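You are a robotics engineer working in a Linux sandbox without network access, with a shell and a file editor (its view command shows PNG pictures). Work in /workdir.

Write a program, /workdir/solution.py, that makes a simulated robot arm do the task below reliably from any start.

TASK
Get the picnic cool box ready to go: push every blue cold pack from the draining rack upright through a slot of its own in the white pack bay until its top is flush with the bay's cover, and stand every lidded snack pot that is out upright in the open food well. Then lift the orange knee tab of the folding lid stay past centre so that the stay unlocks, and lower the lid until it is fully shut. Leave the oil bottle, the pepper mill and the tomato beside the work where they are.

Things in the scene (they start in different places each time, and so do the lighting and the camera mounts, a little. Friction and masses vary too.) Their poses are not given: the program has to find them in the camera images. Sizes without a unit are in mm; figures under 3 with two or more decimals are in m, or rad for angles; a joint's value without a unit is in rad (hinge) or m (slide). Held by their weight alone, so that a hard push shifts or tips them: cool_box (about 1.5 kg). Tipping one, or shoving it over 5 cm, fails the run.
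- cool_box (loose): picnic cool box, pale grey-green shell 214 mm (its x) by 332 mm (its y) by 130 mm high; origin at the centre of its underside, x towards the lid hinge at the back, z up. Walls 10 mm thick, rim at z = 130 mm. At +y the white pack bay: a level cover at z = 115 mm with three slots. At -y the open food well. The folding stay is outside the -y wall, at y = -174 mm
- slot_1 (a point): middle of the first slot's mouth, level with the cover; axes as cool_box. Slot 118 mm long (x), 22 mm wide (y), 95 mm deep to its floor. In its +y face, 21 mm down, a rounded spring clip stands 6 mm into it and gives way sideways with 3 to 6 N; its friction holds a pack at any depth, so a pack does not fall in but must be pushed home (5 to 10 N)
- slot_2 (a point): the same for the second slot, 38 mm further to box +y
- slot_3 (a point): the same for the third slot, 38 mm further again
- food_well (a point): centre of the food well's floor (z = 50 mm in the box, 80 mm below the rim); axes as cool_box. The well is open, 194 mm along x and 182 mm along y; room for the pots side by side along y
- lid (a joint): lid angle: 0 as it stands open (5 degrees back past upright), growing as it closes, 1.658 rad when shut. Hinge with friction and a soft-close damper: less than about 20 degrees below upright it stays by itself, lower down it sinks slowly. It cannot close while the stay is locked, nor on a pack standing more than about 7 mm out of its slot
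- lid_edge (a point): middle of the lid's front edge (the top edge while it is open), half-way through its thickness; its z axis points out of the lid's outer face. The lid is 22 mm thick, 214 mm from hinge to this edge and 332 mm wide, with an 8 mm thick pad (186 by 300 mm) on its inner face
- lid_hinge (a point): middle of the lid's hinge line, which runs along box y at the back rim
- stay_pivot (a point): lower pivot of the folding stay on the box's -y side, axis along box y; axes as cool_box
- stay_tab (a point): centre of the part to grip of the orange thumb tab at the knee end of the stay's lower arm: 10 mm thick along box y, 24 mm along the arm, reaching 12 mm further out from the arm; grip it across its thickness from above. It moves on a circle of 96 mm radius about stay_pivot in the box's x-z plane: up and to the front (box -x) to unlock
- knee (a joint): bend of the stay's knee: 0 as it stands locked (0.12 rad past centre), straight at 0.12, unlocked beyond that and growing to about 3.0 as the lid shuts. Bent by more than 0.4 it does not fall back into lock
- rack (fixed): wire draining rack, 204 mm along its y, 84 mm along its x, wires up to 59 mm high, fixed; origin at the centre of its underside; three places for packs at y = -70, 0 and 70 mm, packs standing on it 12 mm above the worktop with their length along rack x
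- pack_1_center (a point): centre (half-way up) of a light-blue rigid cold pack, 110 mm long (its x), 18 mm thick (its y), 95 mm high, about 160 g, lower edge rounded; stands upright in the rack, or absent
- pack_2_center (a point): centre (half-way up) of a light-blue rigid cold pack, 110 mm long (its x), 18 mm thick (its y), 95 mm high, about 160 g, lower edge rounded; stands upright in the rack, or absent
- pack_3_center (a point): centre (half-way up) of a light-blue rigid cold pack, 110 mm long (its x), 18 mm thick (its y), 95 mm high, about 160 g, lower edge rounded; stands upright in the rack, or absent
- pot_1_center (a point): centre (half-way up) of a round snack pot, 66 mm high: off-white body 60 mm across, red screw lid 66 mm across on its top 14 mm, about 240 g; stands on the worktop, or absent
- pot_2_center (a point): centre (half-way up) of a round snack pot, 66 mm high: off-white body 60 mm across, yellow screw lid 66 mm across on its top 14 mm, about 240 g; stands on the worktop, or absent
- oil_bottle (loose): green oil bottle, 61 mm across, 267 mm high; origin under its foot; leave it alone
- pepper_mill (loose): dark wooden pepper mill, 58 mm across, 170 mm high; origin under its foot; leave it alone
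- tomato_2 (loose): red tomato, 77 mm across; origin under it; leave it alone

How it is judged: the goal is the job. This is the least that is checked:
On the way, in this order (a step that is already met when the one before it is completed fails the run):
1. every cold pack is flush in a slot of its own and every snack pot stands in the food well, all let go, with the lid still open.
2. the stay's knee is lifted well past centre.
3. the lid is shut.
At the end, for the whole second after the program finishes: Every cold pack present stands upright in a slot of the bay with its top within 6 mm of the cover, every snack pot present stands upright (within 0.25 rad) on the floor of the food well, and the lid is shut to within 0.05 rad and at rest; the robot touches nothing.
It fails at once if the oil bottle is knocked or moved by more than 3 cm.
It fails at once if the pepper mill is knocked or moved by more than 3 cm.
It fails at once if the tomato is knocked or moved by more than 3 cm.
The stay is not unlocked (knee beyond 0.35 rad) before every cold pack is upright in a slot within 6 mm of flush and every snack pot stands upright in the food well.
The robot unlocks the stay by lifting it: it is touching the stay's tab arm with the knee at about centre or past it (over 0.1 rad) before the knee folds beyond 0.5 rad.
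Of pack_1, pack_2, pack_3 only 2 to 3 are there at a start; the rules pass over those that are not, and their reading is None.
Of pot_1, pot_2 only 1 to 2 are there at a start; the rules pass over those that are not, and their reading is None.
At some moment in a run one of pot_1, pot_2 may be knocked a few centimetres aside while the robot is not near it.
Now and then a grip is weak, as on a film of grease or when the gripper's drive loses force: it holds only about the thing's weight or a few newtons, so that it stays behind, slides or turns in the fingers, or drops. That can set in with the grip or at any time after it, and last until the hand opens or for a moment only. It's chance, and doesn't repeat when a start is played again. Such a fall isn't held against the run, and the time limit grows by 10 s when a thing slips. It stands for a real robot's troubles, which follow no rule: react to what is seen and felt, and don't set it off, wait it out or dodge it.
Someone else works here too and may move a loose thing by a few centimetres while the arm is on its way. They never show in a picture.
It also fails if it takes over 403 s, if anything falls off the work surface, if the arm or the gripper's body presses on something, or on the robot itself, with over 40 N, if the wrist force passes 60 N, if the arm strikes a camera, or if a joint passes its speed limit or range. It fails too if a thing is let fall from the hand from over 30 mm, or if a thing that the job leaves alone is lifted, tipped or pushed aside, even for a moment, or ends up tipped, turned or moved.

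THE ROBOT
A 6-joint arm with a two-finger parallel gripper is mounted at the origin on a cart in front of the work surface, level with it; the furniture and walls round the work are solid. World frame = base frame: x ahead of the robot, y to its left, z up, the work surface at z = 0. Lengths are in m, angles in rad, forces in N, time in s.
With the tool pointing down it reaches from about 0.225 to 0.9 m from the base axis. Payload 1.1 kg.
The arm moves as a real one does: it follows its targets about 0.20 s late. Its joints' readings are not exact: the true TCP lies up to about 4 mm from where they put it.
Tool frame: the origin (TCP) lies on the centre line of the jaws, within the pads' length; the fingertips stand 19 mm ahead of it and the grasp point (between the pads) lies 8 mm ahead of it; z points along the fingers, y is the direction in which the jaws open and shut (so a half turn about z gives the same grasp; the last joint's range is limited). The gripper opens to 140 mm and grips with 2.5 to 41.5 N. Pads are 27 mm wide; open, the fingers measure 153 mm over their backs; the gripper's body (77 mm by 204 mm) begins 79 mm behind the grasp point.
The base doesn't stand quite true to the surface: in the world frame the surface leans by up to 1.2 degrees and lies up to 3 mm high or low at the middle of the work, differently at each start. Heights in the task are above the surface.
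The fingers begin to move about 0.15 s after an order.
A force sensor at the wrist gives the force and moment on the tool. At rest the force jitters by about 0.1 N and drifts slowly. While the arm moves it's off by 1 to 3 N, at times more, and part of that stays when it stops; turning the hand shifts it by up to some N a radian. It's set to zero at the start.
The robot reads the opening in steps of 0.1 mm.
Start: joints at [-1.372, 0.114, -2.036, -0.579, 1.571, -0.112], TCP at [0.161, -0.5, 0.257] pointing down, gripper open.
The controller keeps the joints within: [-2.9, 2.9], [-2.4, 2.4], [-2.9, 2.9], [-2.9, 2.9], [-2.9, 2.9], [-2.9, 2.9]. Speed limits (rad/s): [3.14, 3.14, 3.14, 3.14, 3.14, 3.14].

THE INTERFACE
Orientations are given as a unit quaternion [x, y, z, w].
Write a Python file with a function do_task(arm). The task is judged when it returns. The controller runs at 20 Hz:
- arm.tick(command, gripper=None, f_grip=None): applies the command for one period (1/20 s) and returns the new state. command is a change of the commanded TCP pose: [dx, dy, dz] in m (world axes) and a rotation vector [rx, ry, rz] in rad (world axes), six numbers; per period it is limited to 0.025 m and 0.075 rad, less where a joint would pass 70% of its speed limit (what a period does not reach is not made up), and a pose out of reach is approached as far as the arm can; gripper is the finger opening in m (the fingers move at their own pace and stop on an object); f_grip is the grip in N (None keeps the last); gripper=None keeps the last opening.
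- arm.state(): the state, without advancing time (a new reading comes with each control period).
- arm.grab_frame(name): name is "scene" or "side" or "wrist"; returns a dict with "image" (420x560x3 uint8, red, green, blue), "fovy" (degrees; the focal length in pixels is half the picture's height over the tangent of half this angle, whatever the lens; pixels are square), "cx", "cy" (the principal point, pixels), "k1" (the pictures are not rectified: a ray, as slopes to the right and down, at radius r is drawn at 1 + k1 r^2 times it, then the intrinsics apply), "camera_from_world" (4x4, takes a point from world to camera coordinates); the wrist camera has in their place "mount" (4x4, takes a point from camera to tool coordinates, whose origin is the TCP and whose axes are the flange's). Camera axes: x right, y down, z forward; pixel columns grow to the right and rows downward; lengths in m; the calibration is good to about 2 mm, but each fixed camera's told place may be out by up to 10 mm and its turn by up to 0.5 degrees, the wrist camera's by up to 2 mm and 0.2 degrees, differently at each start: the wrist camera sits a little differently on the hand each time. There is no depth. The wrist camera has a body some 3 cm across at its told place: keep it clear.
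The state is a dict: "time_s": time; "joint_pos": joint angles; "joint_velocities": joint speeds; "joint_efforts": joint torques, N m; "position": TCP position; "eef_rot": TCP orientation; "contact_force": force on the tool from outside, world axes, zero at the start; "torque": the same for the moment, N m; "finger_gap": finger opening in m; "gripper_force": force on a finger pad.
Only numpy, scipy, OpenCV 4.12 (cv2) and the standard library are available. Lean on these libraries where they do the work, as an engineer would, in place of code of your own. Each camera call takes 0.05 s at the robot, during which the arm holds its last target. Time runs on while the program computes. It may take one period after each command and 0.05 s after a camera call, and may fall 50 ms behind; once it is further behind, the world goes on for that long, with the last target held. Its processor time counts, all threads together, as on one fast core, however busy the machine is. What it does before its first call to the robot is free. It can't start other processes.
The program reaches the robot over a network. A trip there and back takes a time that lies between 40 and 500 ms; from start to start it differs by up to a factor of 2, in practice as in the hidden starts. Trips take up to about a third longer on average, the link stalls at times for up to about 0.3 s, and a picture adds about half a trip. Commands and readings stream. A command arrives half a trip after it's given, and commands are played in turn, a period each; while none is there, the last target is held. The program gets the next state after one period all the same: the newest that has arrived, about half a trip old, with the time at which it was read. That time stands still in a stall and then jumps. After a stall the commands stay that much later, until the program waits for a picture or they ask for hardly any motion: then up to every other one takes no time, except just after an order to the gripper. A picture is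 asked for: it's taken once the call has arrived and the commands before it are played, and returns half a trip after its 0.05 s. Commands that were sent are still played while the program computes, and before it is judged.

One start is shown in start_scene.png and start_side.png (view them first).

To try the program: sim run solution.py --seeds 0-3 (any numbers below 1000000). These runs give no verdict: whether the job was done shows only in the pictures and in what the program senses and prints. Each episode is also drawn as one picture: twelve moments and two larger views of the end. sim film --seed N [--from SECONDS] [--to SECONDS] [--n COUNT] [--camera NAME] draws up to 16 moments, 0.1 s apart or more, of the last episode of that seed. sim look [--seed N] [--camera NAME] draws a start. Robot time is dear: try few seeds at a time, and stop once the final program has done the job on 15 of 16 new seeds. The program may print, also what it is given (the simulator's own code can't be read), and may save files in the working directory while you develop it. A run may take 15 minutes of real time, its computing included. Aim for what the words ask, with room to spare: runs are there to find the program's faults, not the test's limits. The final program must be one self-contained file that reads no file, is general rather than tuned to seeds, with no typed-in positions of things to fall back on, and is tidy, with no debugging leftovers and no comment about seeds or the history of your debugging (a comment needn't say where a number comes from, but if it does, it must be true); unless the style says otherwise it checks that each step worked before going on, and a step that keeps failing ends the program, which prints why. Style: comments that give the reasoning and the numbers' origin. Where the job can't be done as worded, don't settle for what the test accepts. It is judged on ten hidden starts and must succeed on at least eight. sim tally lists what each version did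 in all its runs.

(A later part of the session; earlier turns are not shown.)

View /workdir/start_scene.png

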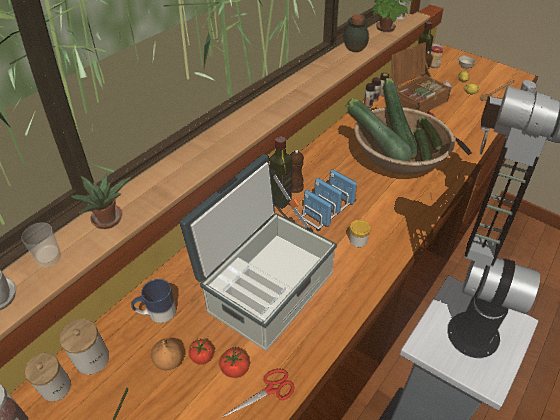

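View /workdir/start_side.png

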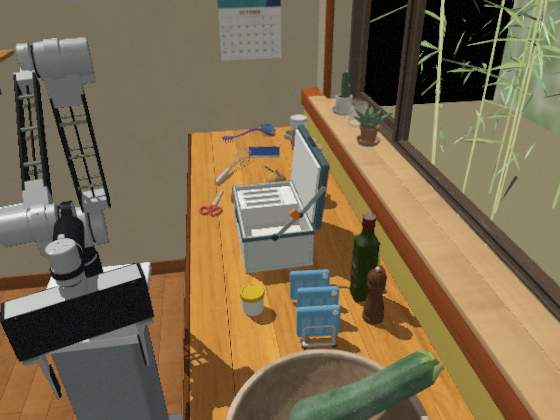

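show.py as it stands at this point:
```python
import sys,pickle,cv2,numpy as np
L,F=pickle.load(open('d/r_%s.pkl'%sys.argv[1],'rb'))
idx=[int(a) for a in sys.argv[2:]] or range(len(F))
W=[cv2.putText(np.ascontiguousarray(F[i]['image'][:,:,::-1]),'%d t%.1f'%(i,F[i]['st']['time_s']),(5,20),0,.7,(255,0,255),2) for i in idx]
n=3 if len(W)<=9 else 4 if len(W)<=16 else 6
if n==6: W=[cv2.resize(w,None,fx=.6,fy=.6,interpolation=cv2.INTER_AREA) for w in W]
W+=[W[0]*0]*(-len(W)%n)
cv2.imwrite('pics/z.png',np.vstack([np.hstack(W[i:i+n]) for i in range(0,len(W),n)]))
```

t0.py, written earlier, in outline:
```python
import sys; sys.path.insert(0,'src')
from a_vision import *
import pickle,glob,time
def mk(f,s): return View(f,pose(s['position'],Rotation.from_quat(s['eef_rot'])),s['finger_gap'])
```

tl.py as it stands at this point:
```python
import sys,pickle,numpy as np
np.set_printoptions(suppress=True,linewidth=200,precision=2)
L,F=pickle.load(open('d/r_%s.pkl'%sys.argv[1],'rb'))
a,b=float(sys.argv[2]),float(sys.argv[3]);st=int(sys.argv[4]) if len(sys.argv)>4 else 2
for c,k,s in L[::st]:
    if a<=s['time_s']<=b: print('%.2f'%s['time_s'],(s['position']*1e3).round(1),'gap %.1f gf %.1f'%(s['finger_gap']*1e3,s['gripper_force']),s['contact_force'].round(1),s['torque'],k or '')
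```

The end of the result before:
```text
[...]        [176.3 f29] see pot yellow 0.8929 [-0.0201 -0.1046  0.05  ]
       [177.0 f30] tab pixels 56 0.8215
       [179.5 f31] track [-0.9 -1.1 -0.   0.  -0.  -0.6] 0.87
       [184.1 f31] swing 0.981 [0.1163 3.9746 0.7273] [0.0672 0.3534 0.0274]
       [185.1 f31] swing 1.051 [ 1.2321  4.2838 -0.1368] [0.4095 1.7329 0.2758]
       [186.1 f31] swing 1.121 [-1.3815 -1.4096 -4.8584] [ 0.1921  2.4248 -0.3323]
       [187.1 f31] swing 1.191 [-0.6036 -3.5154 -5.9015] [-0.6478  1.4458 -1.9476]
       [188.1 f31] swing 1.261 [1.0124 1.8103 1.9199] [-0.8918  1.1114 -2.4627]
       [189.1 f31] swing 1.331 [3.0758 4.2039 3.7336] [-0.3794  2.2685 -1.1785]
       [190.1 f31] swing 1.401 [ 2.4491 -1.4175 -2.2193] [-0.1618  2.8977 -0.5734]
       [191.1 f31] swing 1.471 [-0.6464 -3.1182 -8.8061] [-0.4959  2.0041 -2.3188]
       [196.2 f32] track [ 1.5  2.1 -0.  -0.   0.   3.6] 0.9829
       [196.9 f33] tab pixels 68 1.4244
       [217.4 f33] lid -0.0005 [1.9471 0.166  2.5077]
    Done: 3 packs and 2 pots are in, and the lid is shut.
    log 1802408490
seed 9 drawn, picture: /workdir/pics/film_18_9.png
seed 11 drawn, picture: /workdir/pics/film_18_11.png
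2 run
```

```bash
cd /workdir; python3 show.py 1802389277 3 7; cat > t4.py <<'E'
from t0 import *
L,F=pickle.load(open('d/r_1802389277.pkl','rb')); V=[mk(f,f['st']) for f in F]
b=pose(np.array([574.9,175.1,-6.])/1e3,Rotation.from_rotvec(np.array([-12.6,14.9,67.1])/1e3))
s=search_box(V[7],b,.06,.06,.2); print((inv(b)@s)[:3,3],yaw_of(inv(b)@s))
for dx,dy in ((0,0),(.02,0),(-.02,0),(0,.02),(0,-.02),(.015,.015),(-.015,.015),(.015,-.015),(-.015,-.015)):
    t,q=fit_box(V[7],b@pose((dx,dy,0)),(.02,.02,1e-5,1e-5,1e-5,.1));print((inv(b)@t)[:3,3],yaw_of(inv(b)@t),q)
E
python3 t4.py
```

View /workdir/pics/z.png

```text
[-0.018  0.04   0.   ] 0.04999999999999995
[-0.0018  0.0054  0.    ] 0.07321054378272362 0.24096385542168675
[ 0.0157  0.0027 -0.    ] 0.08255707883011507 0.2120253164556962
[-0.0133  0.0046  0.    ] 0.07353310609504406 0.23214285714285715
[-0.0024  0.0171 -0.    ] 0.07759080409618214 0.22302158273381295
[ 0.0004 -0.0221 -0.    ] 0.07578768122879938 0.22707423580786026
[ 0.0146  0.012  -0.    ] -0.03594011136849906 0.05405405405405406
[-0.0118  0.0158 -0.    ] 0.008197082699601123 0.1
[ 0.0169 -0.012  -0.    ] 0.0863645607481331 0.12627986348122866
[-0.0116 -0.0118  0.    ] -0.009445941429037564 0.10434782608695652
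```

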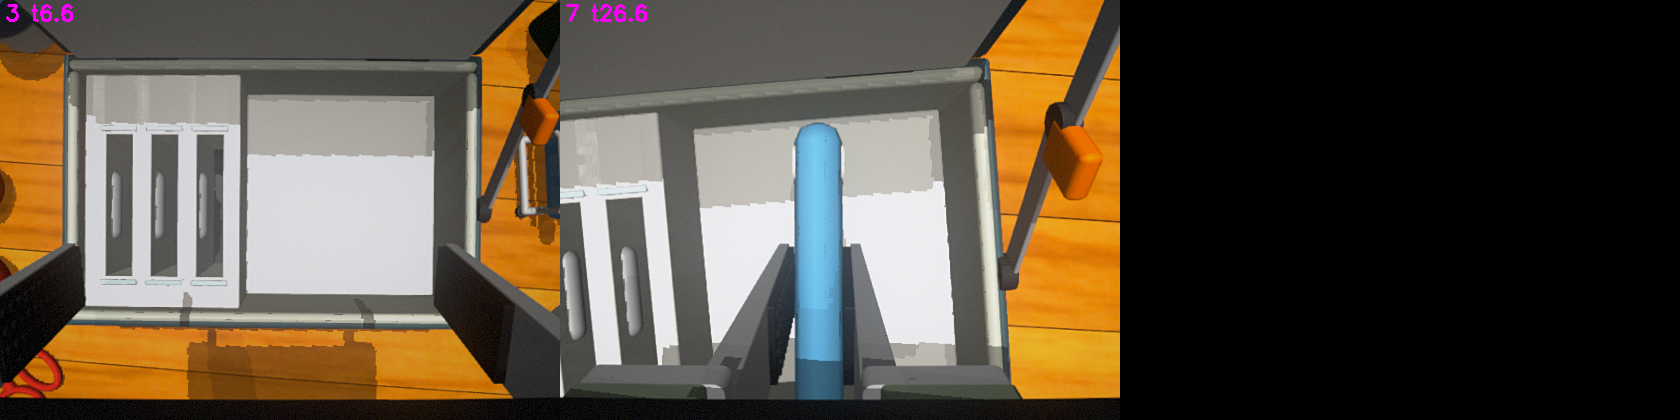

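```bash
cd /workdir; python3 tl.py 1802389277 23 27 2; python3 - <<'E'
import pickle,numpy as np
L,F=pickle.load(open('/workdir/d/r_1802389277.pkl','rb'))
print(len(L),np.cumsum([c[:3] for c,k,s in L],0)[-1]+L[0][2]['position'],[(f['name'],f['st']['time_s'],f['st']['position']) for f in F[6:]])
print([(round(s['time_s'],2),round(s['finger_gap'],4)) for c,k,s in L[-25:]])
E
```

```text
23.42 [ 625.7 -112.8  101.9] gap 18.0 gf 24.7 [-0.5  0.2 -2.4] [-0.01  0.18 -0.  ] 
23.52 [ 625.8 -112.8  102. ] gap 18.0 gf 24.7 [-0.   0.3 -2.3] [-0.01  0.18 -0.  ] 
23.59 [ 625.8 -112.9  102.1] gap 18.0 gf 24.7 [-0.3  0.4 -2.1] [-0.02  0.18 -0.01] 
23.72 [ 625.6 -112.8  103. ] gap 18.0 gf 24.7 [-0.3  0.1 -2.7] [-0.01  0.18  0.  ] 
23.82 [ 625.5 -112.8  107.4] gap 18.0 gf 24.7 [-1.2  0.3 -2.8] [-0.01  0.21 -0.  ] 
23.93 [ 625.4 -112.8  118.5] gap 18.0 gf 24.7 [-0.1  0.9 -3.6] [-0.01  0.21  0.01] 
24.02 [ 625.8 -112.9  135.7] gap 18.0 gf 24.7 [-0.3  1.  -3. ] [-0.02  0.23 -0.01] 
24.12 [ 626.9 -112.8  163.5] gap 18.0 gf 24.7 [-2.3  0.1 -3.2] [-0.01  0.18  0.  ] 
24.22 [ 627.7 -112.7  189.9] gap 18.0 gf 24.7 [ 0.3  0.1 -3.6] [-0.    0.17  0.  ] 
24.32 [ 626.8 -112.3  218.3] gap 18.0 gf 24.7 [ 0.3  0.1 -1.2] [-0.01  0.13  0.  ] 
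24.42 [ 621.  -111.6  242.5] gap 18.0 gf 24.7 [ 0.   0.1 -2.1] [ 0.01  0.16 -0.  ] 
24.52 [ 607.1 -111.3  260.9] gap 18.0 gf 24.7 [ 0.9 -0.5 -2.2] [-0.05  0.12 -0.01] 
24.58 [ 596.7 -109.8  266.3] gap 18.0 gf 24.7 [ 0.7  0.1 -2.5] [-0.07  0.17 -0.  ] 
24.71 [575.  -99.4 271. ] gap 18.0 gf 24.7 [-1.   0.1 -2. ] [-0.12  0.26 -0.02] 
24.81 [563.7 -81.3 271.6] gap 18.0 gf 24.7 [-1.7  0.2 -3.6] [-0.09  0.24 -0.01] 
24.90 [558.2 -58.8 271.7] gap 18.0 gf 24.7 [-0.6  0.1 -2.6] [-0.04  0.21 -0.  ] 
25.01 [554.4 -28.5 271.2] gap 18.0 gf 24.7 [-0.2  0.2 -2.1] [-0.02  0.2   0.  ] 
25.12 [552.3   1.6 271.8] gap 18.3 gf 24.8 [ 0.2 -5.4 -0.8] [-1.56  0.05 -0.53] 
25.23 [549.9  34.  270.8] gap 18.1 gf 24.5 [-0.4 -1.4 -4.2] [-0.59 -0.04 -0.22] 
25.32 [547.3  63.2 270.5] gap 18.0 gf 24.8 [-1.1 -4.3 -1.7] [-0.9   0.08 -0.3 ] 
25.41 [545.5  88.1 270.2] gap 18.0 gf 24.9 [-1.5 -4.1 -0.9] [-0.97  0.04 -0.31] 
25.49 [544.3 111.9 270.1] gap 18.3 gf 25.5 [-1.5 -8.8  2.2] [-2.92 -0.07 -1.04] 
25.62 [543.9 144.3 270.8] gap 29.4 gf 28.0 [ -0.6 -15.9   5.1] [-3.98 -0.28 -1.38] 
25.72 [543.4 176.3 270.3] gap 17.7 gf 27.1 [ 2.6 -4.3 -4.6] [ 0.12 -0.11  0.06] 
25.82 [545.3 201.2 265.9] gap 18.4 gf 24.2 [-2.   0.7 -2.4] [0.1  0.26 0.04] 
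25.91 [551.  215.1 259. ] gap 18.4 gf 24.2 [-0.6  1.7 -1.1] [0.1  0.17 0.02] 
26.02 [557.6 223.5 244.7] gap 18.4 gf 24.2 [-0.2  0.5 -1.7] [0.04 0.16 0.01] 
26.12 [560.8 225.9 233.9] gap 18.4 gf 24.2 [ 0.6 -0.5 -2.9] [0.01 0.17 0.01] 
26.23 [562.  226.6 225.3] gap 18.4 gf 24.2 [ 0.2 -0.1 -2.6] [-0.    0.21  0.01] 
450 [0.56231836 0.22832005 0.21895198] [('wrist', 23.3167, array([ 0.62557943, -0.11279668,  0.1017369 ])), ('wrist', 26.65, array([0.56260142, 0.22755091, 0.22040227]))]
[(25.04, 0.018), (25.12, 0.0183), (25.17, 0.0181), (25.23, 0.0181), (25.27, 0.0181), (25.32, 0.018), (25.37, 0.018), (25.41, 0.018), (25.45, 0.018), (25.49, 0.0183), (25.52, 0.0205), (25.62, 0.0294), (25.66, 0.0321), (25.72, 0.0177), (25.77, 0.0184), (25.82, 0.0184), (25.86, 0.0184), (25.91, 0.0184), (25.97, 0.0184), (26.02, 0.0184), (26.06, 0.0184), (26.12, 0.0184), (26.17, 0.0184), (26.23, 0.0184), (26.26, 0.0184)]
```

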